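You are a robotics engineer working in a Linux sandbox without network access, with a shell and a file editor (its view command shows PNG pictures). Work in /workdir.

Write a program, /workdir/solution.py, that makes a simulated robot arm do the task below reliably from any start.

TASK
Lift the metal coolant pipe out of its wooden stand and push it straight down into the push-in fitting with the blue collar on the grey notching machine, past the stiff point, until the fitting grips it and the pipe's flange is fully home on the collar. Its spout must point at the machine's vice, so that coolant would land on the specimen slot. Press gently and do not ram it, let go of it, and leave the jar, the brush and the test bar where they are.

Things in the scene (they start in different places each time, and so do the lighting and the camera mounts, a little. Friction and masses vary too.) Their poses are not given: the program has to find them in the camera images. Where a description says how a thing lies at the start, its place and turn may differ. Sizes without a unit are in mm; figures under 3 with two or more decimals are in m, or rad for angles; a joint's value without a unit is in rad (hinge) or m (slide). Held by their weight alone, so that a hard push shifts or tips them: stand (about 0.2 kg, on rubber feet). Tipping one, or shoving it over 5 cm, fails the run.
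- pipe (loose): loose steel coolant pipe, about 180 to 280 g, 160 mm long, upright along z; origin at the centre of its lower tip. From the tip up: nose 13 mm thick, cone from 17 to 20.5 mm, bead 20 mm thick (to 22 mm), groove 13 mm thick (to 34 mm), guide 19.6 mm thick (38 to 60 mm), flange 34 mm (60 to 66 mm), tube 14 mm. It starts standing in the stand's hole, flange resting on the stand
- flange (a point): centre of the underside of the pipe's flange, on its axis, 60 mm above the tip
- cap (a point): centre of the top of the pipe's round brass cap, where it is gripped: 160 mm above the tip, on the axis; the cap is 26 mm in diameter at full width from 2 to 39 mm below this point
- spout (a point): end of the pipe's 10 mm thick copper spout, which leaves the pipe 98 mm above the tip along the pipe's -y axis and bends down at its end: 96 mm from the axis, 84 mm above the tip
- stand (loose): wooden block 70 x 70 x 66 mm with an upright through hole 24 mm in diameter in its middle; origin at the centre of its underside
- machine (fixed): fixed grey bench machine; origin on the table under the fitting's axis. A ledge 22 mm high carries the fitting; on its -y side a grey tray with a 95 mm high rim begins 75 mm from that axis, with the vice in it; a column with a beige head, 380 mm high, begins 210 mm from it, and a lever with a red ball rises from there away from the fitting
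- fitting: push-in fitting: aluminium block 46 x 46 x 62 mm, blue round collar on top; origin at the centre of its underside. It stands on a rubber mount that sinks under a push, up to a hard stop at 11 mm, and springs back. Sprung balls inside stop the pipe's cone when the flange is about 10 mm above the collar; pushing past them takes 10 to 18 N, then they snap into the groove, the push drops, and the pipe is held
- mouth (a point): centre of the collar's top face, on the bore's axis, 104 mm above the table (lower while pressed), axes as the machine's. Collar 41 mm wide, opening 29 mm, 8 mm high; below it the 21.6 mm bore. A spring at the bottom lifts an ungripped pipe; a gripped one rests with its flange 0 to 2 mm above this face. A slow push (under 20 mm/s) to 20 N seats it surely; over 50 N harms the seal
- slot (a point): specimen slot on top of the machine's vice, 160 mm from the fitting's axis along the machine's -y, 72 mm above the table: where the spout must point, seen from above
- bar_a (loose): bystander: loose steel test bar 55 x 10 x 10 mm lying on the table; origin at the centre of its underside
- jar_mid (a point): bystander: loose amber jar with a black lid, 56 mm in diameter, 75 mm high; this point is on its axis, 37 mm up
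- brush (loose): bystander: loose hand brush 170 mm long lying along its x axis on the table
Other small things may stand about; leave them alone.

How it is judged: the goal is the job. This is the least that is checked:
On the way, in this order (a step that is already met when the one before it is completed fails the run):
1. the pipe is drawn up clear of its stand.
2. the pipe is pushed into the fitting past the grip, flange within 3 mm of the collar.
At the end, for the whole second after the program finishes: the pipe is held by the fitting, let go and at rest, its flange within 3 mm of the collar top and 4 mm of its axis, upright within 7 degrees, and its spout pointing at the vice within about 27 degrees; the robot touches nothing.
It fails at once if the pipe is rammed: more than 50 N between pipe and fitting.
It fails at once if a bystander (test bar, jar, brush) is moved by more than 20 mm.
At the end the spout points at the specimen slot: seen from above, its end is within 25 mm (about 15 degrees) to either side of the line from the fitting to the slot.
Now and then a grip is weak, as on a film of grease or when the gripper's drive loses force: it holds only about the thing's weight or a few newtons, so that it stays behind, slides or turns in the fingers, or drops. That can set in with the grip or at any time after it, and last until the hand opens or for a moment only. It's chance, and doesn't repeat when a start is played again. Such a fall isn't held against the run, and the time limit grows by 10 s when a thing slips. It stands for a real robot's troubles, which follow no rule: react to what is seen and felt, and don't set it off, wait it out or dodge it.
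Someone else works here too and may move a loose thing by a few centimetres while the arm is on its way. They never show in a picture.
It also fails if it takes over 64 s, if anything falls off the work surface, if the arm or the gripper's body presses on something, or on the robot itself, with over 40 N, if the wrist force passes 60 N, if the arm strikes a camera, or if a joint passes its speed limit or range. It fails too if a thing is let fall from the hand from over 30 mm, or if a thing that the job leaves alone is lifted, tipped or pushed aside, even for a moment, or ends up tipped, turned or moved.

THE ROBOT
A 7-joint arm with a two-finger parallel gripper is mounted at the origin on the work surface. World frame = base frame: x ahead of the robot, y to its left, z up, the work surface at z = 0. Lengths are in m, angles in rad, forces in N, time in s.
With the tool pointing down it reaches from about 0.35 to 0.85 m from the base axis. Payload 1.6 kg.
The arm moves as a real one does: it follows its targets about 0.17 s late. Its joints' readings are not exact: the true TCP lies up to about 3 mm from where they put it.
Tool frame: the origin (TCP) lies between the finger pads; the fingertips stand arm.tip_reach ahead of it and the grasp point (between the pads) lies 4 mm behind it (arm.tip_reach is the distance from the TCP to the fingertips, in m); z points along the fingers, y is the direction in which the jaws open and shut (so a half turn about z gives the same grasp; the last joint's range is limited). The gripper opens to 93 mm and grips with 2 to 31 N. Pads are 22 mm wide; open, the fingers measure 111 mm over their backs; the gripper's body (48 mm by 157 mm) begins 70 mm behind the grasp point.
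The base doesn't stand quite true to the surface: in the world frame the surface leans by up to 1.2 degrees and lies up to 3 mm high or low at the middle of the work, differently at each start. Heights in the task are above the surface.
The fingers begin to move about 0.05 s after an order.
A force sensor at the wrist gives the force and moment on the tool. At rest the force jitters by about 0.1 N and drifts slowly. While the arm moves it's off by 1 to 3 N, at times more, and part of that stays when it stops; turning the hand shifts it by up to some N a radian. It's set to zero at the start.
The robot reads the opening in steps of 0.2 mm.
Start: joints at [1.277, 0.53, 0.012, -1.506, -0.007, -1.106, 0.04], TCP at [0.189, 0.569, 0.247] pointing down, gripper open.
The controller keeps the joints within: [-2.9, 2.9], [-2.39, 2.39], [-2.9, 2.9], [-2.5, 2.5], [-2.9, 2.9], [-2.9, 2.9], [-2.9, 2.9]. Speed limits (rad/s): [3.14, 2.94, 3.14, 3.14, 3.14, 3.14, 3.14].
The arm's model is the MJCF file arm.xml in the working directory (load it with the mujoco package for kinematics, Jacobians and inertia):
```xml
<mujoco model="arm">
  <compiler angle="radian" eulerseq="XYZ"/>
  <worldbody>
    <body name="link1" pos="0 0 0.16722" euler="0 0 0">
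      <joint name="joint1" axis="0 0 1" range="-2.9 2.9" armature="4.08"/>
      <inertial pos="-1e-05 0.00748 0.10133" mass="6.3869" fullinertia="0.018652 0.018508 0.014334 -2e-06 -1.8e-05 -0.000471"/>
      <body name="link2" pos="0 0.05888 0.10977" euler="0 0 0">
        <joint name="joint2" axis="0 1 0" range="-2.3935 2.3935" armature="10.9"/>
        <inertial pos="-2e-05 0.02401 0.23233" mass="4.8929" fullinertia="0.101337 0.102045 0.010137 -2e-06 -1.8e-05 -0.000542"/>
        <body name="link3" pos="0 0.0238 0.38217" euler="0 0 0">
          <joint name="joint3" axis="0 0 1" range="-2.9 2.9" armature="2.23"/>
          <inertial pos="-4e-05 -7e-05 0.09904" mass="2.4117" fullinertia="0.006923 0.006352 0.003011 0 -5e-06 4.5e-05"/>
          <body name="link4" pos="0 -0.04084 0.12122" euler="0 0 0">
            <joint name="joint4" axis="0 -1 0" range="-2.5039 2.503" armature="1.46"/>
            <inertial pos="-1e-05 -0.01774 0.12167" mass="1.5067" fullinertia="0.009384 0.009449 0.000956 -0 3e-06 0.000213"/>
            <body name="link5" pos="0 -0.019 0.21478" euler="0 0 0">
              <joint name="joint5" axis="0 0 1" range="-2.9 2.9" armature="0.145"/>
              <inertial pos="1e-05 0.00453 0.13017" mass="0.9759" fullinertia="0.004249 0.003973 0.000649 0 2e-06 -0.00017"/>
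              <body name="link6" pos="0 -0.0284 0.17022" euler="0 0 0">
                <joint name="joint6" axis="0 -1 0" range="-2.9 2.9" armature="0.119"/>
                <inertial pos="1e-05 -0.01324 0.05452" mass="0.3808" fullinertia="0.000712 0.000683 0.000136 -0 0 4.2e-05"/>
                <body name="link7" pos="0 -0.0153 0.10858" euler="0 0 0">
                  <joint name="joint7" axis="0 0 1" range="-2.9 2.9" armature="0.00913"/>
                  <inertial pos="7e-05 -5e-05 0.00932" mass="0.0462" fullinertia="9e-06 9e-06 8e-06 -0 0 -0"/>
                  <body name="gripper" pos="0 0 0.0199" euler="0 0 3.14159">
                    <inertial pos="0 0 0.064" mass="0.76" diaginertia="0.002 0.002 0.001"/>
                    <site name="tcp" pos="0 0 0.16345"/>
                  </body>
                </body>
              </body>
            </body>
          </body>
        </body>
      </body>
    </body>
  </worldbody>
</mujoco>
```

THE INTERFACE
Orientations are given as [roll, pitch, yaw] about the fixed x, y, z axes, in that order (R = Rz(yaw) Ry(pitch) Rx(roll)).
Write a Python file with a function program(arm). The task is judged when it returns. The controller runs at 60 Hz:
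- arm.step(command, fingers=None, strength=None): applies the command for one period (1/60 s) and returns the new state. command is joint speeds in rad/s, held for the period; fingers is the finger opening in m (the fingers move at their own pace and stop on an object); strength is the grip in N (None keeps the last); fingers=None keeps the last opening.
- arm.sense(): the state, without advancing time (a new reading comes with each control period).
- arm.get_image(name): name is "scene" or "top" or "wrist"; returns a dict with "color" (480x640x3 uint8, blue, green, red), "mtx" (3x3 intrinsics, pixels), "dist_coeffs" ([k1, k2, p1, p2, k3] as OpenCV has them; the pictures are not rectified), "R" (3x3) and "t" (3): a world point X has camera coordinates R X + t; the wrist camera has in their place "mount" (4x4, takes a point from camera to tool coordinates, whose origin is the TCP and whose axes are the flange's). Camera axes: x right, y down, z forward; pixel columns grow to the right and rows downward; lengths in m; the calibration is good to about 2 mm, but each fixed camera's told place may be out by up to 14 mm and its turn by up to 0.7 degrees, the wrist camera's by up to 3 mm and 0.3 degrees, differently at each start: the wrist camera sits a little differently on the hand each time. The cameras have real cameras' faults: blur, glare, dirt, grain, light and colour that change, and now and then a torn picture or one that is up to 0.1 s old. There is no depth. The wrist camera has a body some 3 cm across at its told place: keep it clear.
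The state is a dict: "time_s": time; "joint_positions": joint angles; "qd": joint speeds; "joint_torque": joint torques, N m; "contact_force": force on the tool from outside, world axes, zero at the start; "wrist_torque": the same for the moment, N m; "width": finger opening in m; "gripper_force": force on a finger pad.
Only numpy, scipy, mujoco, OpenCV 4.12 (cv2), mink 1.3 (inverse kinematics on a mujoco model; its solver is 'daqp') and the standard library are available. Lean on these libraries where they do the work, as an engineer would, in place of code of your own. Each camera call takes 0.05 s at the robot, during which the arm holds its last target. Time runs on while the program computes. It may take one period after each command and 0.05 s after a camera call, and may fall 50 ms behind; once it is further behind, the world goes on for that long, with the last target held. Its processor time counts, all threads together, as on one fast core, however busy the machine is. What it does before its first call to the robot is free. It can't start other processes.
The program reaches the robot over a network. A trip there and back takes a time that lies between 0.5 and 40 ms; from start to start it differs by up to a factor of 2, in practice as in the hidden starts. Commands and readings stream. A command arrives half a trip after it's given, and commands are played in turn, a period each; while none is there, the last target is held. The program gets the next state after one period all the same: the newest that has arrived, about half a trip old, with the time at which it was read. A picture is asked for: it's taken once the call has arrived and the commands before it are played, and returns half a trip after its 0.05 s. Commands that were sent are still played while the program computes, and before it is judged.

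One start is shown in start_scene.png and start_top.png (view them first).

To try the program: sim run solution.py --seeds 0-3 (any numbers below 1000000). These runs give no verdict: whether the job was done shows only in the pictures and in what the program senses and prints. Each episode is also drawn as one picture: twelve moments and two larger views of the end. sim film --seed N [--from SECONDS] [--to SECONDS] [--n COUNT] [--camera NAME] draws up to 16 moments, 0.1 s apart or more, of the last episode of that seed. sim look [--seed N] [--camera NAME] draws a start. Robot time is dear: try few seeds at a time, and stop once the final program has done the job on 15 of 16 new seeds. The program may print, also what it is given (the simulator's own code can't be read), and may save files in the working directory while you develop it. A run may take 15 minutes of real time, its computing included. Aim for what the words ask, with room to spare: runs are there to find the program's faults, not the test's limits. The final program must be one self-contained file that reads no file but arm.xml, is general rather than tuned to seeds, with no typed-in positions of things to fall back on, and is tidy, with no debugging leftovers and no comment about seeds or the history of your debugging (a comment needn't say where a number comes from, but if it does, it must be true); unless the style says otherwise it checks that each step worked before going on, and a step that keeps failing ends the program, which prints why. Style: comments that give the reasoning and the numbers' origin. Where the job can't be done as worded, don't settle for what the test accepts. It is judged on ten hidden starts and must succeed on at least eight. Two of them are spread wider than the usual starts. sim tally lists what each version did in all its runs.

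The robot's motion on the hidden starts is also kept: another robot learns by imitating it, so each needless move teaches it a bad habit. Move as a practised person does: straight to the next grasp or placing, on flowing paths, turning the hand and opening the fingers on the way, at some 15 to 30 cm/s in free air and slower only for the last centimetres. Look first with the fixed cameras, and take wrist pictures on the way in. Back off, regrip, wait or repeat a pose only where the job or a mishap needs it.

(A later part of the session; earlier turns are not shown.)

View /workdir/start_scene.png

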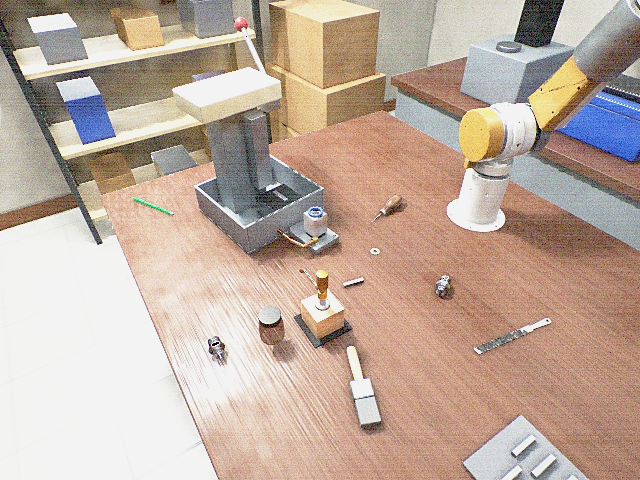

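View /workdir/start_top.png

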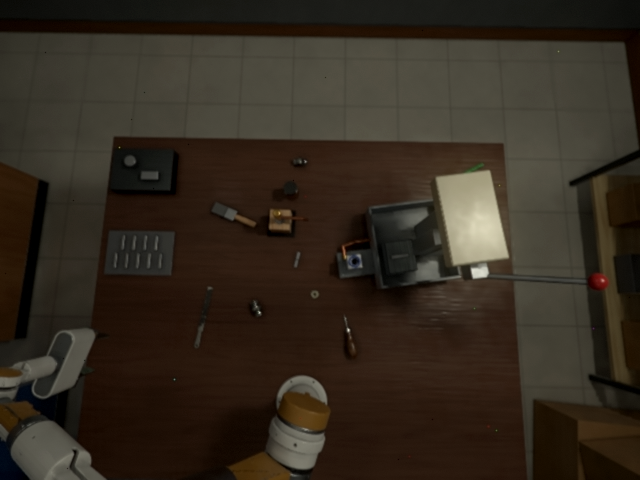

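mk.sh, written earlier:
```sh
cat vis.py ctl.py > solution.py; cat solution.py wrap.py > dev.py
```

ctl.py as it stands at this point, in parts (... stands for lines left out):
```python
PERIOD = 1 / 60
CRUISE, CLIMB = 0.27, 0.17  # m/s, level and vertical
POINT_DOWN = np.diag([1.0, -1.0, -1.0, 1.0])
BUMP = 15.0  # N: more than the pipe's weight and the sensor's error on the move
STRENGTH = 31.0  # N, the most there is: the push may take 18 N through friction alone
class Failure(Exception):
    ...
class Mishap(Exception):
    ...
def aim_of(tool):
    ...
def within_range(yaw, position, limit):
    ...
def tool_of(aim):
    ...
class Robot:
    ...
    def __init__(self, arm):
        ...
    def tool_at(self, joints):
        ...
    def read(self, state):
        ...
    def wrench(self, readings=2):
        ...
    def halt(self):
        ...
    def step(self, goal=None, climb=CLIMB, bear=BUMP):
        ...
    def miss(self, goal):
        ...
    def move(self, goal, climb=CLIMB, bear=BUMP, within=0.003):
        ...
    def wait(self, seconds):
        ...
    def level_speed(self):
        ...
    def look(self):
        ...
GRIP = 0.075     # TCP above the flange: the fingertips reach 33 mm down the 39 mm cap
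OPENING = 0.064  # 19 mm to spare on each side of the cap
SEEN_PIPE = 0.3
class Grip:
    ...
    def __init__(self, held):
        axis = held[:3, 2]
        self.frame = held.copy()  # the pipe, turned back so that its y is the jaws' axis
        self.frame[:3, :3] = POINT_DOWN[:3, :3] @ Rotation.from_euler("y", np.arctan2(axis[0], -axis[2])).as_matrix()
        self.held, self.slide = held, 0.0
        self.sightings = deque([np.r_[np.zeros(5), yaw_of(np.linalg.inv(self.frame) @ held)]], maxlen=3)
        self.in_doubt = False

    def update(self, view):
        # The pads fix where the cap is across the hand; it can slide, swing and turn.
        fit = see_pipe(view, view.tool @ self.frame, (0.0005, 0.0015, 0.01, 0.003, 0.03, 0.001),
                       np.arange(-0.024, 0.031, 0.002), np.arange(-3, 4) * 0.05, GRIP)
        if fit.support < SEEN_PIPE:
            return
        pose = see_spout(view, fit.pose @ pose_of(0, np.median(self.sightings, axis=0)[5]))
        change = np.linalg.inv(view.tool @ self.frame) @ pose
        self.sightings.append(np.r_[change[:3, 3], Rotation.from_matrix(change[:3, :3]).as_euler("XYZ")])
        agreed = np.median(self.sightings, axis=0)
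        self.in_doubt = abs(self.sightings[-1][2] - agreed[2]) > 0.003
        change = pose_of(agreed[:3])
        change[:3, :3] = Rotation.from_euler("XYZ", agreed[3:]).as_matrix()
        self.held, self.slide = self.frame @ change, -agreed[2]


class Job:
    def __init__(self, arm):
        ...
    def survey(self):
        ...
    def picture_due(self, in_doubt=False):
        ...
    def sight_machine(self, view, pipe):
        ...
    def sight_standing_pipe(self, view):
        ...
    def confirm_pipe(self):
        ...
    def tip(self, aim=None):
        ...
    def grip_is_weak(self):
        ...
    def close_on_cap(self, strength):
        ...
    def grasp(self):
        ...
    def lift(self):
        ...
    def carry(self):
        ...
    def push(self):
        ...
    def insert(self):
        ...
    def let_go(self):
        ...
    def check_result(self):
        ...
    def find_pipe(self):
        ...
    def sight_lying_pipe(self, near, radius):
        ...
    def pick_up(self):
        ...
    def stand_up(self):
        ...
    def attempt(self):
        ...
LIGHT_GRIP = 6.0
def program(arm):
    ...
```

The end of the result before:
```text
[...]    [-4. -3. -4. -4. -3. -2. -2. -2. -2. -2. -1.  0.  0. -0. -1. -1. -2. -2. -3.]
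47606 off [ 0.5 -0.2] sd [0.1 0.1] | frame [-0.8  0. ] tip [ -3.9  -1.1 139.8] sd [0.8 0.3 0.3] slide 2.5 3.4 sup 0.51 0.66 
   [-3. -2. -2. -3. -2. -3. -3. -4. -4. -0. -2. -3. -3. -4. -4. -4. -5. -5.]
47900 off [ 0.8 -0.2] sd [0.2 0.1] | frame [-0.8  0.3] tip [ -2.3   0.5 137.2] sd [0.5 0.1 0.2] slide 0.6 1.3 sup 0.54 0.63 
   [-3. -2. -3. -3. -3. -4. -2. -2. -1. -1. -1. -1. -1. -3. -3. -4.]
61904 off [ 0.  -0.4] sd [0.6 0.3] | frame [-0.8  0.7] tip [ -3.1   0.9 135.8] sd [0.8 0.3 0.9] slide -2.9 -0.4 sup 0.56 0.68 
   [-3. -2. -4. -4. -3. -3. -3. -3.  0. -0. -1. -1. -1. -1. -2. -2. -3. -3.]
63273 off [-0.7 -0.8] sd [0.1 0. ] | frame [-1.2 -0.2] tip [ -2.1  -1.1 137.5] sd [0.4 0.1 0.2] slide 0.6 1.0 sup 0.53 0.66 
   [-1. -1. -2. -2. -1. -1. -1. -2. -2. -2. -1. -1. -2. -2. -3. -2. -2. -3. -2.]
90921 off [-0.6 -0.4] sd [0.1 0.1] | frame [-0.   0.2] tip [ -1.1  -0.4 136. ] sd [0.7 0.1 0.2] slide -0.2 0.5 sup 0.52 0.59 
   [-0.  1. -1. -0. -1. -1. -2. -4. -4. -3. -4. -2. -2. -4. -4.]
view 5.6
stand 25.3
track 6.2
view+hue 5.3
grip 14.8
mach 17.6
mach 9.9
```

```bash
cd /workdir; python - <<'E'
s=open('ctl.py').read()
def rep(a,b,c=1):
    global s
    assert a in s,a
    s=s.replace(a,b)
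rep("        self.in_doubt = False\n","        self.in_doubt, self.first = False, None\n")
rep("        self.held, self.slide = self.frame @ change, -agreed[2]\n","""        if self.first is None:  # slides count from the first picture, which shares the later ones' bias
            self.first = np.clip(self.sightings[-1][2], -0.004, 0.004)
        self.held, self.slide = self.frame @ change, self.first - agreed[2]
""")
open('ctl.py','w').write(s)
E
cat > inj.py <<'E'
FS=dict(on=None,done=False)
def fault(cmd,kw,t):
    j=JOB[0]
    if FS['done']: return kw
    if FS['on'] is None and TRIG(j,t): FS['on']=t; print('fault on',t)
    if FS['on'] is not None:
        if MODE=='drop':
            if t-FS['on']<0.25: return dict(kw,fingers=0.032)
            FS['done']=True; return kw
        if kw['fingers']>0.02: FS['done']=True; return kw
        return dict(kw,strength=2.0)
    return kw
_st=Spy.step; _se=Spy.sense
def _fake(st):
    if MODE=='grease' and FS['on'] is not None and not FS['done'] and st['gripper_force']>0.5: return dict(st,gripper_force=31.0)
    return st
Spy.step=lambda s,c,**k:_fake(_st(s,c,**k)); Spy.sense=lambda s:_fake(_se(s))
E
cat > mkinj.sh <<'E'
sh mk.sh; cat dev.py inj.py > inj_$1.py; echo "TAG='$1'; MODE='$2'; TRIG=lambda j,t: $3" >> inj_$1.py
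E
sh mkinj.sh a grease "PHASE[0]=='push'"; sh mkinj.sh b drop "PHASE[0]=='carry' and t>PHASE[1]+0.8";  sh mkinj.sh c weak "PHASE[0]=='lift' and t>PHASE[1]+0.4"
sim run inj_a.py --seeds 9 | grep -v "^  printed"; sim run inj_b.py --seeds 10 | grep -v "^  printed"; sim run inj_c.py --seeds 11 | grep -v "^  printed"
```

```text
seed 9: ran (16.37 s, 1.74 s of it while the program computed)
  peaks (forces smoothed over 0.04 s; joint_speed as a share of its limit): {'wrist_N': 4.61, 'joint_speed': 0.29}
    fault on 6.5417
    Mishap: the fingers slide on the cap; the pipe's place is now: loose.
    Stopped: the fallen pipe is not to be seen.
    survey@0.0 grasp@0.0 lift@3.9 carry@4.6 push@6.5 let_go@9.8 find_pipe@10.9 pick_up@11.5
    rec 18239a
seed 9 drawn, picture: /workdir/pics/film_32_9.png
1 run
seed 10: ran (26.52 s, 3.21 s of it while the program computed)
  peaks (forces smoothed over 0.04 s; joint_speed as a share of its limit): {'wrist_N': 3.61, 'joint_speed': 0.46}
    fault on 4.4833
    Mishap: the pipe slipped out of the fingers; the pipe's place is now: loose.
    Stopped: the fitting is not to be seen with the wrist camera.
    survey@0.0 grasp@0.0 lift@3.0 carry@3.7 let_go@4.9 find_pipe@6.0 pick_up@6.0 stand_up@13.4 carry@17.1
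    rec 03175b
seed 10 drawn, picture: /workdir/pics/film_33_10.png
1 run
seed 11: ran (16.08 s, 0.29 s of it while the program computed)
  peaks (forces smoothed over 0.04 s; joint_speed as a share of its limit): {'wrist_N': 26.79, 'joint_speed': 0.3}
    fault on 4.1
    Mishap: the grip is weak; the pipe's place is now: stand.
    Pushed with 28 N to a depth of 71 mm.
    The spout points 0 degrees off the slot.
    Done: the pipe is seated and its spout points at the vice.
    survey@0.0 grasp@0.0 lift@3.7 let_go@5.3 find_pipe@6.0 grasp@6.2 lift@7.2 carry@7.9 push@10.0 let_go@13.3 check_result@14.4
    rec 59340c
seed 11 drawn, picture: /workdir/pics/film_34_11.png
1 run
```

View /workdir/pics/film_33_10.png

```bash
cd /workdir; python an.py "R=load('18239a');fits(R);n=len(R['views']);sheet(R,range(n-16,n));R=load('03175b');fits(R);states(R,12.5,17.3,10)" | cut -c1-170 | awk 'NR>12' | head -150; python an.py "R=load('03175b');sheet(R,list(range(9,21)),'z2.png')"
```

View /workdir/z1.png

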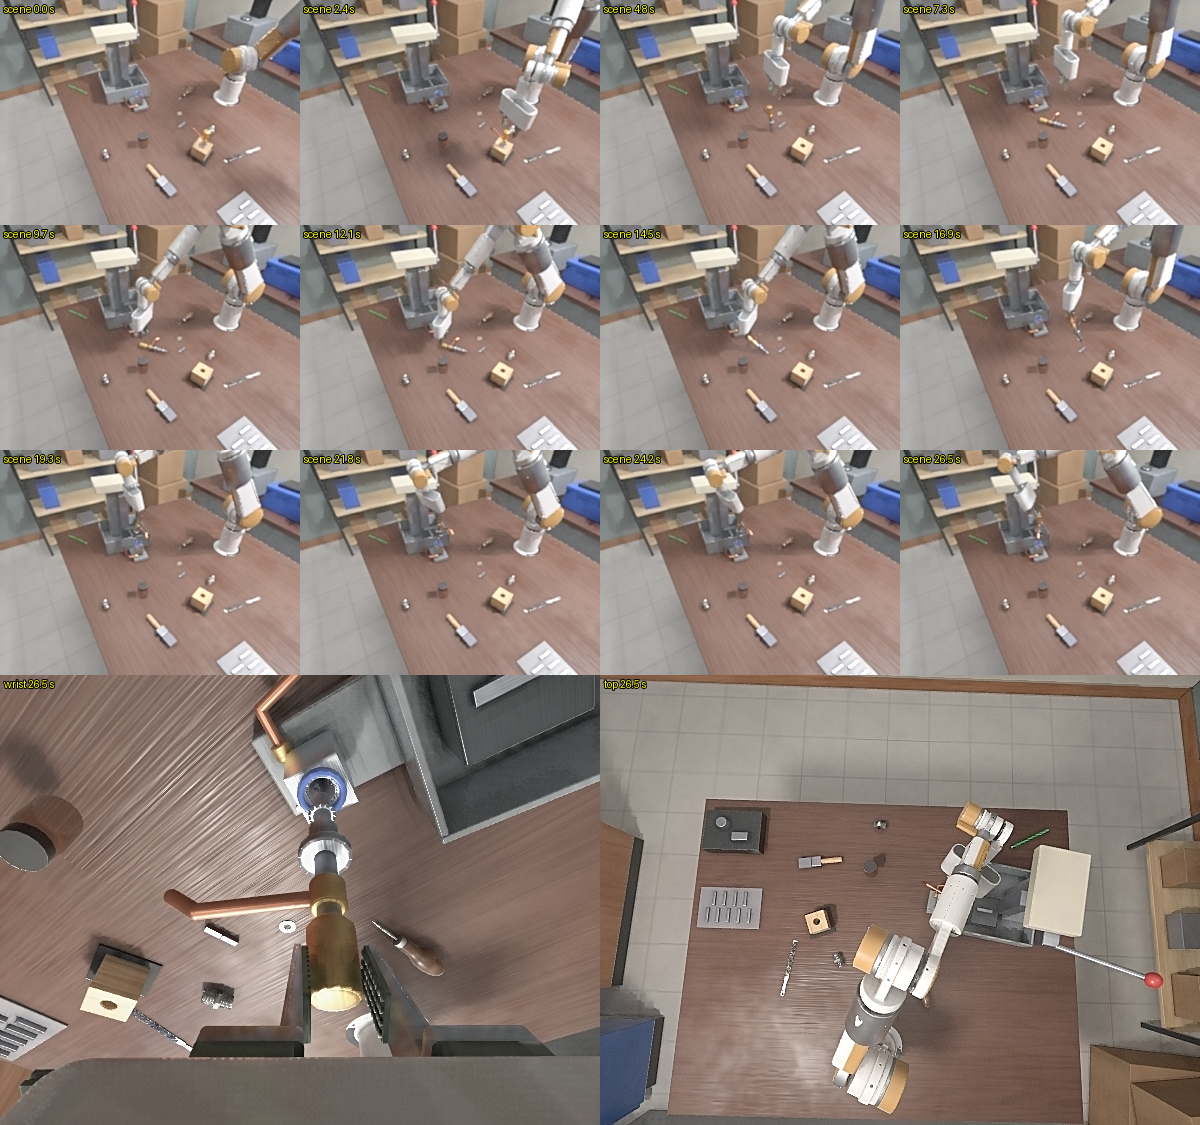

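```text
 8  4.32 pipe    [634.9 153.1  65.1] [ -0.2   0.7 -20. ] 0.70  tcp [637.3 153.6 143.4] held [-1.7  1.  78.4] [-0.   0.5 -0. ]
 9  4.63 pipe    [636.9 154.1 115.1] [  0.    0.8 -20. ] 0.69  tcp [639.4 154.1 193.8] held [-2.5  0.9 78.7] [-0.   0.9 -0. ]
10  4.95 pipe    [636.6 145.1 161.4] [  0.    0.7 -17.3] 0.71  tcp [638.8 145.2 240.2] held [-2.3  0.9 78.8] [-0.1  0.9 -0. ]
11  5.28 pipe    [633.   74.9 179.2] [  0.    0.3 -10.2] 0.62  tcp [634.6  75.5 258. ] held [-1.7  0.9 78.8] [-0.1  0.5 -0. ]
12  5.59 pipe    [626.9  -8.7 180.8] [-0.1  0.8 -3.2] 0.71  tcp [628.9  -7.9 259.7] held [-2.2  0.9 78.9] [-0.  1. -0.]
12  5.59 machine [ 613.6 -132.3  105.4] [0.3 0.3 7.3] 0.72  tcp [628.9  -7.9 259.7]
13  5.91 pipe    [622.2 -74.2 180.9] [-0.1  0.4  2.7] 0.67  tcp [623.5 -73.  259.8] held [-1.6  1.1 78.9] [0.  0.5 0. ]
13  5.91 machine [ 613.4 -132.3  105.4] [-0.1  0.4  7.9] 0.70  tcp [623.5 -73.  259.8]
14  6.22 pipe    [ 615.9 -119.9  181.4] [-0.1  0.7  6.9] 0.64  tcp [ 617.8 -118.5  260.3] held [-2.2  1.1 78.9] [0.  0.9 0. ]
14  6.22 machine [ 613.6 -132.2  104.9] [-0.5  0.6  8. ] 0.66  tcp [ 617.8 -118.5  260.3]
15  6.54 pipe    [ 615.3 -130.5  170. ] [0.  0.6 6.9] 0.64  tcp [ 617.  -129.2  248.6] held [-1.9  1.1 78.6] [0.  0.7 0. ]
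15  6.54 machine [ 613.5 -131.7  105. ] [-0.8  0.7  8.2] 0.69  tcp [ 617.  -129.2  248.6]
16  7.78 pipe    [ 615.6 -132.3  118.6] [0.1 0.2 5.9] 0.60  tcp [ 616.7 -131.   198. ] held [-1.2  1.1 79.4] [0.1 0.2 0. ]
17  8.06 pipe    [ 615.1 -132.4  114.9] [0.  0.7 5.9] 0.64  tcp [ 617.  -131.1  194.3] held [-2.1  1.  79.4] [0.1 0.8 0. ]
18  8.34 pipe    [ 614.4 -132.5  108.5] [0.  1.4 5.9] 0.68  tcp [ 617.3 -131.2  190.6] held [-3.2  1.  82.1] [0.1 1.5 0. ]
19  8.62 pipe    [ 614.6 -132.4  108.7] [0.  1.2 5.9] 0.44  tcp [ 616.9 -131.1  186.2] held [-2.5  1.  77.5] [0.  1.2 0. ]
20  8.92 pipe    [ 615.  -132.6  107.5] [0.  0.8 5.9] 0.52  tcp [ 616.9 -131.2  182. ] held [-2.1  1.2 74.5] [0.  0.9 0. ]
21  9.20 pipe    [ 614.7 -132.6  106.6] [0.  1.6 5.9] 0.51  tcp [ 617.3 -131.3  178.8] held [-2.8  1.  72.2] [ 0.   1.7 -0. ]
22  9.48 pipe    [ 614.6 -132.5  105.2] [-0.   1.3  5.9] 0.52  tcp [ 617.  -131.2  174.4] held [-2.7  1.  69.3] [ 0.   1.4 -0. ]
23  9.77 pipe    [ 614.3 -132.4  105.1] [0.  1.7 5.9] 0.54  tcp [ 616.9 -131.2  170.3] held [-2.7  0.9 65.2] [ 0.   1.7 -0. ]
24 11.02 machine [ 613.5 -131.9  104.3] [-0.4  0.8  8. ] 0.68  tcp [ 617.6 -131.5  226.5]
24 11.02 pipe    [ 614.3 -133.3  108.7] [ 0.  -0.   7.9] 0.20  tcp [ 617.6 -131.5  226.5]
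25 11.12 machine [ 613.7 -131.8  104.8] [-0.4  0.9  8.1] 0.69  tcp [ 617.3 -131.4  230.9]
25 11.12 pipe    [ 614.1 -132.9  109.5] [-0.1 -0.   7.9] 0.18  tcp [ 617.3 -131.4  230.9]
26 11.22 machine [ 613.6 -131.7  105.3] [-0.5  0.9  8.1] 0.64  tcp [ 617.1 -131.4  233. ]
26 11.22 pipe    [ 613.7 -131.9  110.9] [-0.1 -0.1  7.9] 0.11  tcp [ 617.1 -131.4  233. ]
27 11.32 machine [ 613.7 -131.6  105. ] [-0.6  0.9  8.1] 0.65  tcp [ 617.  -131.3  233.8]
27 11.32 pipe    [ 614.  -132.2  111.4] [ 0.  -0.2  7.9] 0.12  tcp [ 617.  -131.3  233.8]
28 11.43 machine [ 613.7 -131.6  105. ] [-0.5  0.9  8.1] 0.65  tcp [ 616.9 -131.3  234.3]
28 11.43 pipe    [ 614.4 -133.   109.2] [-0.  -0.   7.9] 0.20  tcp [ 616.9 -131.3  234.3]
29 12.01 lying   [ 610.5 -125.3    7.5] [ 46.1  87.9 -85.3] 0.24  tcp [ 617.8 -131.6  260.7]
30 13.54 lying   [ 635.  -240.6    6. ] [ 42.8  86.6 145.9] 0.17  tcp [ 546.5 -138.7  310.2]
31 14.67 lying   [ 611.5 -138.1   11.3] [-177.5   89.2   33.1] 0.19  tcp [ 467.2 -147.4  349.2]
 2  1.65 stand   [449.3 246.5  69.2] [-0.1  1.5 19.6] 0.59  tcp [370.6 348.2 231.3]
 2  1.65 pipe    [450.1 246.5  69.2] [-0.2  0.1 -4. ] 0.59  tcp [370.6 348.2 231.3]
 3  1.98 stand   [450.4 249.8  74.3] [-0.5  1.7 19.3] 0.58  tcp [421.5 285.3 228.4]
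 3  1.98 pipe    [451.6 249.9  74.3] [-0.1  0.4 -4. ] 0.50  tcp [421.5 285.3 228.4]
 4  2.29 stand   [451.3 249.7  72.1] [ 0.8  0.4 19.5] 0.48  tcp [445.6 254.5 196.4]
 4  2.29 pipe    [451.9 249.6  72. ] [ 0.   0.3 -4. ] 0.55  tcp [445.6 254.5 196.4]
 5  2.61 stand   [450.3 249.4  70.5] [ 0.7  0.9 19.8] 0.48  tcp [450.9 250.  161.1]
 5  2.61 pipe    [451.1 249.3  70.3] [ 0.1  0.5 -4. ] 0.55  tcp [450.9 250.  161.1]
 6  3.04 pipe    [450.3 250.8  71.6] [ 0.  1. -4.] 0.44  tcp [452.2 249.8 148.5] held [-2.1 -0.8 76.8] [-0.1  1.2 -0. ]
 7  3.36 pipe    [448.6 249.8  75.6] [-0.2  0.8 -4. ] 0.44  tcp [450.2 248.9 153.2] held [-1.4 -0.9 77.6] [-0.1  0.6 -0. ]
 8  3.67 pipe    [449.5 251.6 123.4] [-0.1  1.2 -4. ] 0.42  tcp [451.7 249.7 202.2] held [-2.4 -1.6 78.7] [-0.1  1.3 -0. ]
 9  4.00 pipe    [452.5 240.5 168.9] [ 0.   1.  -6.4] 0.38  tcp [454.4 238.9 246.6] held [-2.3 -1.2 77.8] [-0.1  1.2 -0. ]
10  4.32 pipe    [465.6 174.6 179.6] [-0.   1.1 -9.6] 0.47  tcp [467.5 173.4 256.9] held [-2.1 -0.8 77.3] [-0.1  1.2 -0. ]
11  4.63 pipe    [479.1  89.8 164.6] [ -0.1   2.6 -10. ] 0.41  tcp [483.7  89.4 257.9]
12  4.78 pipe    [499.   48.4 158.7] [  0.   -4.9 -10.1] 0.18  tcp [491.   49.3 258.2]
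13  4.92 pipe    [511.6  12.  159.9] [  0.   -8.3 -10.1] 0.15  tcp [497.9  14.  258.4] held [13.5 -0.4 98.5] [ 0.  -8.1 -0. ]
14  6.32 lying   [534.6 -18.6  16.7] [  0.4  89.4 -51.9] 0.51  tcp [501.8  -7.7 262.6]
15  8.90 lying   [535.  -24.   11.7] [62.7 86.3 10.3] 0.45  tcp [585.1 -83.  119.6]
16  9.28 lying   [535.8 -23.5  17.9] [172.1  86.6 119.2] 0.38  tcp [584.5 -82.8 105.4]
17  9.60 lying   [537.5 -23.8  12.3] [ 19.7  88.4 -33.9] 0.39  tcp [584.6 -86.3 100.4]
18  9.92 lying   [536.1 -24.6  12.4] [76.7 80.8 24.9] 0.41  tcp [584.7 -87.2  92.3]
19 10.23 lying   [536.3 -24.3  11.8] [74.6 82.5 22.8] 0.33  tcp [584.2 -87.6  84.1]
20 10.57 lying   [539.4 -22.4  14.3] [ -93.6   74.2 -150.1] 0.35  tcp [585.  -88.1  78.3]
21 10.90 lying   [536.3 -24.1  12.9] [79.8 84.6 27.9] 0.34  tcp [585.5 -87.7  73.9]
22 11.22 lying   [536.5 -24.   12.4] [82.9 86.  30.9] 0.31  tcp [585.5 -87.7  68.1]
23 11.53 lying   [536.6 -24.   12.1] [81.4 85.2 29.2] 0.31  tcp [585.9 -87.4  63.7]
24 11.84 lying   [535.9 -24.5  14.4] [92.3 80.  40.7] 0.31  tcp [585.9 -87.3  56.8]
25 12.22 lying   [535.7 -24.2  13.7] [94.8 85.6 43.3] 0.30  tcp [585.9 -87.2  50.3]
26 17.06 pipe    [474.7  51.3 187. ] [ -0.2 -26.  127.9] 0.39  tcp [500.2  23.1 264.1] held [38.1 -3.1 77.1] [  0.  -26.1  -0. ]
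27 17.38 pipe    [477.2  45.2 192.7] [ -0.2 -26.2 125.4] 0.44  tcp [501.9  16.  269.9] held [38.6 -3.4 76.9] [ -0.  -26.6   0. ]
28 17.70 pipe    [496.4 -13.  187.3] [ -0.  -24.1 108. ] 0.42  tcp [510.7 -45.3 265.7] held [38.  -3.6 77.1] [ -0.1 -26.2   0. ]
29 18.02 pipe    [523.4 -97.1 185.9] [ -0.  -21.6  84.7] 0.48  tcp [ 524.1 -128.9  265.6] held [37.9 -3.6 76.9] [ -0.  -26.1   0. ]
29 18.02 machine [ 536.2 -223.6   98.9] [-0.1  0.  -9.6] 0.92  tcp [ 524.1 -128.9  265.6]
30 18.33 pipe    [ 541.9 -166.4  181.2] [  0.1 -18.9  61.2] 0.39  tcp [ 531.5 -192.5  261.9] held [37.6 -3.4 76.7] [ -0. -26.  -0.]
30 18.33 machine [ 534.4 -231.2   95.2] [  0.4   0.9 -12.6] 0.63  tcp [ 531.5 -192.5  261.9]
31 18.62 pipe    [ 549.1 -199.5  180.9] [  0.1 -16.7  40.2] 0.39  tcp [ 532.5 -218.2  263.1] held [37.7 -3.4 77.2] [ -0.  -25.9  -0. ]
31 18.62 machine [ 535.5 -222.9   96.2] [  0.9   0.8 -11. ] 0.63  tcp [ 532.5 -218.2  263.1]
32 18.90 pipe    [ 551.8 -211.5  184.6] [ -0.  -14.8  22.4] 0.45  tcp [ 532.5 -222.8  267.8] held [37.8 -3.1 77.4] [ -0.  -25.9  -0. ]
32 18.90 machine [ 536.5 -219.3  102.1] [  0.3   0.1 -10.2] 0.69  tcp [ 532.5 -222.8  267.8]
33 19.19 pipe    [ 552.4 -215.7  185.4] [ -0.  -13.1   4.5] 0.44  tcp [ 532.9 -220.2  269.4] held [38.1 -2.9 77.4] [ -0.  -26.1   0. ]
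33 19.19 machine [ 534.1 -218.2  102.3] [  0.4   0.  -14.8] 0.73  tcp [ 532.9 -220.2  269.4]
34 19.48 pipe    [ 552.4 -219.6  187.5] [ -0.  -11.2 -10.7] 0.43  tcp [ 535.2 -219.7  271.9] held [37.8 -3.3 77.4] [ -0.  -25.9   0. ]
34 19.48 machine [ 538.3 -217.2  103.8] [ -0.1   0.3 -10.3] 0.78  tcp [ 535.2 -219.7  271.9]
35 19.76 pipe    [ 554.  -221.4  189.4] [ -0.   -9.9 -17. ] 0.38  tcp [ 538.9 -220.   273.9] held [38.3 -3.1 76.7] [ -0.  -26.5   0. ]
35 19.76 machine [ 538.8 -216.8  104.5] [-0.4  0.4 -9.6] 0.72  tcp [ 538.9 -220.   273.9]
36 20.04 pipe    [ 553.3 -219.2  189.9] [ -0.   -8.2 -11.5] 0.42  tcp [ 540.6 -219.8  275.1] held [38.5 -3.1 77. ] [ -0.  -26.5   0. ]
36 20.04 machine [ 538.5 -216.6  104.3] [-0.6  0.6 -9. ] 0.68  tcp [ 540.6 -219.8  275.1]
37 20.32 pipe    [ 551.4 -215.2  189.3] [-0.1 -6.2  3.8] 0.46  tcp [ 542.2 -218.9  275.2] held [38.  -3.2 77.5] [ -0. -26.   0.]
37 20.32 machine [ 537.8 -217.1  103.5] [-0.8  1.  -8.9] 0.67  tcp [ 542.2 -218.9  275.2]
38 20.61 pipe    [ 549.3 -212.9  186.4] [-0.1 -5.3 18.3] 0.47  tcp [ 542.6 -218.4  272.5] held [38.6 -3.2 77.4] [ -0.  -26.4  -0. ]
38 20.61 machine [ 536.2 -219.   101.1] [ 0.3  0.7 -9.1] 0.61  tcp [ 542.6 -218.4  272.5]
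39 20.90 pipe    [ 542.3 -211.   184.7] [-0.  -3.9 33.5] 0.49  tcp [ 539.1 -217.2  270.9] held [38.9 -3.5 77.1] [ -0.  -26.6   0. ]
39 20.90 machine [ 536.  -219.7  102.1] [ 0.3  0.9 -9.4] 0.67  tcp [ 539.1 -217.2  270.9]
40 21.18 pipe    [ 536.1 -211.2  188.1] [-0.1 -2.7 39.6] 0.47  tcp [ 535.  -216.5  274.2] held [38.6 -3.5 77.1] [  0.  -26.5  -0. ]
40 21.18 machine [ 536.2 -220.4  102.7] [ 0.6  0.9 -9.7] 0.70  tcp [ 535.  -216.5  274.2]
41 21.47 pipe    [ 534.6 -211.8  188. ] [-0.1 -2.2 34.1] 0.50  tcp [ 533.5 -216.4  274.3] held [39.  -3.3 77. ] [  0.  -26.8  -0. ]
41 21.47 machine [ 536.6 -219.8  103.8] [  0.4   0.7 -10.1] 0.67  tcp [ 533.5 -216.4  274.3]
42 21.75 pipe    [ 535.6 -213.1  187.4] [-0.  -2.  18.7] 0.51  tcp [ 533.7 -217.   273.7] held [39.1 -3.1 77.1] [  0.  -26.8  -0. ]
42 21.75 machine [ 536.6 -219.   103.5] [  0.3   0.5 -10.3] 0.69  tcp [ 533.7 -217.   273.7]
43 22.03 pipe    [ 536.3 -214.1  187.8] [-0.1 -1.4  1.4] 0.49  tcp [ 534.1 -217.4  274.1] held [38.6 -3.3 77.2] [ -0.  -26.5   0. ]
43 22.03 machine [ 536.8 -218.1  103.2] [  0.1   0.1 -12.5] 0.74  tcp [ 534.1 -217.4  274.1]
44 22.32 pipe    [ 539.5 -216.5  189.1] [ -0.1  -1.5 -14.4] 0.46  tcp [ 536.6 -218.9  274.7] held [38.6 -3.1 76.5] [ -0.  -26.8   0. ]
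44 22.32 machine [ 538.6 -217.2  104. ] [ -0.3   0.3 -10.2] 0.73  tcp [ 536.6 -218.9  274.7]
45 22.61 pipe    [ 542.1 -217.7  189.5] [ -0.   -1.1 -20.9] 0.46  tcp [ 539.5 -219.9  274.7] held [38.3 -3.1 76.2] [ -0.  -26.7   0. ]
45 22.61 machine [ 539.1 -216.7  104.8] [-0.6  0.3 -9.4] 0.78  tcp [ 539.5 -219.9  274.7]
46 22.89 pipe    [ 542.9 -217.6  190.2] [ -0.   -1.  -15.5] 0.45  tcp [ 540.6 -220.   275.8] held [38.6 -3.  76.5] [ -0.  -26.7   0. ]
46 22.89 machine [ 539.1 -216.7  104.5] [-0.6  0.4 -9. ] 0.67  tcp [ 540.6 -220.   275.8]
47 23.18 pipe    [ 543.9 -215.8  188.2] [-0.1 -0.9 -0.2] 0.47  tcp [ 542.4 -218.9  274.5] held [39.  -3.2 77. ] [ -0.  -26.8   0. ]
47 23.18 machine [ 537.9 -217.   103.9] [-0.7  0.7 -8.8] 0.69  tcp [ 542.4 -218.9  274.5]
48 23.46 pipe    [ 541.  -213.4  187.7] [-0.  -0.9 15.6] 0.51  tcp [ 540.4 -216.7  274.2] held [39.4 -3.  77. ] [ -0. -27.   0.]
48 23.46 machine [ 535.8 -218.5  102.2] [ 0.4  0.5 -9. ] 0.65  tcp [ 540.4 -216.7  274.2]
49 23.74 pipe    [ 536.1 -212.2  189.2] [-0.1 -0.7 22.1] 0.53  tcp [ 536.2 -215.5  275.6] held [39.2 -3.1 77. ] [ -0.  -26.9  -0. ]
49 23.74 machine [ 536.5 -218.9  103.6] [ 0.4  0.8 -9.6] 0.69  tcp [ 536.2 -215.5  275.6]
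50 24.02 pipe    [ 534.5 -212.2  189.1] [-0.  -0.7 16.7] 0.51  tcp [ 534.3 -215.4  275.6] held [39.3 -3.  77. ] [ -0. -27.  -0.]
50 24.02 machine [ 536.5 -218.8  103.5] [  0.4   0.4 -10.1] 0.72  tcp [ 534.3 -215.4  275.6]
51 24.32 pipe    [ 534.8 -213.1  188.5] [-0.1 -0.3  0.7] 0.49  tcp [ 534.3 -216.3  274.9] held [38.9 -3.3 77.1] [ -0.  -26.7   0. ]
51 24.32 machine [ 537.  -217.9  103.2] [  0.    0.1 -10.3] 0.73  tcp [ 534.3 -216.3  274.9]
52 24.60 pipe    [ 535.8 -214.   189. ] [ -0.   -0.4 -16. ] 0.46  tcp [ 534.3 -216.7  274.5] held [38.7 -3.1 76.4] [ -0.  -26.8   0. ]
52 24.60 machine [ 538.2 -217.   103.8] [ -0.4   0.2 -10.4] 0.75  tcp [ 534.3 -216.7  274.5]
53 24.88 pipe    [ 537.9 -215.7  189.7] [ -0.    0.1 -31.8] 0.55  tcp [ 536.5 -218.1  275. ] held [38.  -2.9 76.5] [  0.  -26.3   0. ]
53 24.88 machine [ 539.7 -216.9  104.2] [ -0.5   0.3 -10.2] 0.77  tcp [ 536.5 -218.1  275. ]
12.59 [586.3 -87.3  46. ] [585.7 -87.1  39.5] [-0.1 -0.5  0.5] [ 0.2  0.  -0.3] 50.0 0.0
12.76 [586.6 -87.3  40.2] [585.7 -87.1  31.1] [ 0.2 -0.4  0.8] [ 0.  -0.1 -0.1] 50.0 0.0
12.93 [585.9 -87.2  31. ] [585.7 -87.1  22.8] [ 0.6 -0.7  0.5] [-0.  -0.1 -0.1] 50.0 0.0
13.09 [586.  -87.2  23.3] [585.7 -87.1  18.5] [-0.3  0.1 -0.1] [-0. -0.  0.] 50.0 0.0
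13.26 [586.  -87.2  19.2] [585.7 -87.1  17.6] [ 0.3 -0.2 -0.1] [-0.1 -0.1  0. ] 48.8 0.0
13.43 [586.3 -87.3  18.6] [585.7 -87.1  18. ] [-0.4 -0.2  0.6] [ 0.4  0.5 -0.2] 25.7 5.9
13.59 [586.  -87.2  19.2] [585.1 -86.4  27.6] [ 0.3 -1.  -1.3] [-0.2 -0.8 -0.2] 25.7 5.9
13.76 [584.9 -86.2  28.1] [583.3 -84.1  40.9] [-0.2 -0.5 -1.8] [-0.1 -0.3 -0.1] 25.5 5.9
13.93 [583.7 -83.9  42.5] [580.2 -80.1  55.6] [ 0.  -0.3 -2. ] [-0.2 -0.2 -0.1] 25.5 6.0
14.09 [580.7 -80.   57.1] [575.9 -74.6  70.5] [ 0.  -0.6 -1.7] [-0.3 -0.1 -0.1] 25.5 6.0
14.26 [576.2 -74.3  71.7] [570.4 -67.5  85. ] [ 0.1 -0.3 -2.2] [-0.3 -0.5  0. ] 25.5 6.0
14.43 [570.6 -67.1  86.1] [563.8 -59.   98.7] [-1.  -0.5 -2.3] [-0.3 -0.4 -0.3] 25.5 6.0
14.59 [564.  -58.6  99.6] [556.1 -49.1 111. ] [ 0.8 -0.6 -1.9] [-0.3 -0.2 -0.2] 25.5 6.0
14.76 [556.2 -48.6 111.8] [547.2 -37.6 120.9] [ 0.3 -0.4 -1.9] [-0.5 -0.4  0. ] 25.5 6.0
14.93 [547.3 -37.1 121.5] [537.5 -25.2 128.1] [-0.8 -0.2 -2.2] [-0.2 -0.4 -0.1] 25.5 6.0
15.09 [537.5 -24.7 128.5] [527.3 -12.  132.6] [ 1.9 -0.5 -1.2] [-0.3 -0.3 -0.1] 25.5 6.0
15.26 [527.3 -11.6 132.9] [516.8   1.4 135. ] [-1.2  0.6 -2. ] [-0.2 -0.3 -0.2] 25.5 6.0
15.43 [516.8   1.9 135.3] [506.6  14.5 136.2] [ 0.5  0.2 -0.8] [-0.2 -0.1 -0. ] 25.5 6.0
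15.59 [507.2  14.2 136.7] [501.4  21.2 136.4] [-0.2 -0.4 -1.1] [-0.1 -0.1 -0.3] 25.5 6.0
15.76 [502.3  20.7 137. ] [499.9  23.1 136.5] [ 0.  -0.7 -1. ] [-0.  -0.4 -0. ] 25.5 6.0
15.93 [500.7  22.6 136.8] [499.7  23.3 137. ] [ 0.1 -0.9 -1.7] [-0.1 -0.2 -0.3] 24.7 31.0
16.09 [499.5  22.8 138.1] [499.7  23.4 150.5] [ 0.3 -0.9 -2.4] [-0.1 -0.4 -0.2] 24.7 31.0
16.26 [498.7  22.9 152.4] [499.7  23.4 178. ] [ 0.3 -0.5 -2.5] [-0.2 -0.2  0. ] 24.7 31.0
16.43 [500.   23.1 179.8] [499.7  23.4 206.3] [ 0.3  0.4 -2.4] [-0.3 -0.1 -0.1] 24.7 31.0
16.59 [500.1  23.1 208.2] [499.7  23.4 234.6] [ 0.3  0.  -1.5] [-0.1 -0.1 -0.2] 24.7 31.0
16.76 [500.2  23.1 235.9] [499.7  23.4 256.3] [-0.1  0.2 -1.6] [-0.3 -0.2 -0.1] 24.7 31.0
16.93 [500.3  23.1 257.2] [499.7  23.4 268.1] [ 0.2 -0.3 -1.5] [-0.1 -0.1 -0.1] 24.7 31.0
17.12 [500.1  23.2 269.1] [500.   21.2 270.9] [-0.9 -0.5 -2. ] [-0.2 -0.2 -0.2] 24.7 31.0
17.29 [500.8  20.1 270.4] [503.2   0.9 266.3] [-1.3  1.3 -2. ] [ 0.7  0.1 -0.3] 24.7 31.0
```

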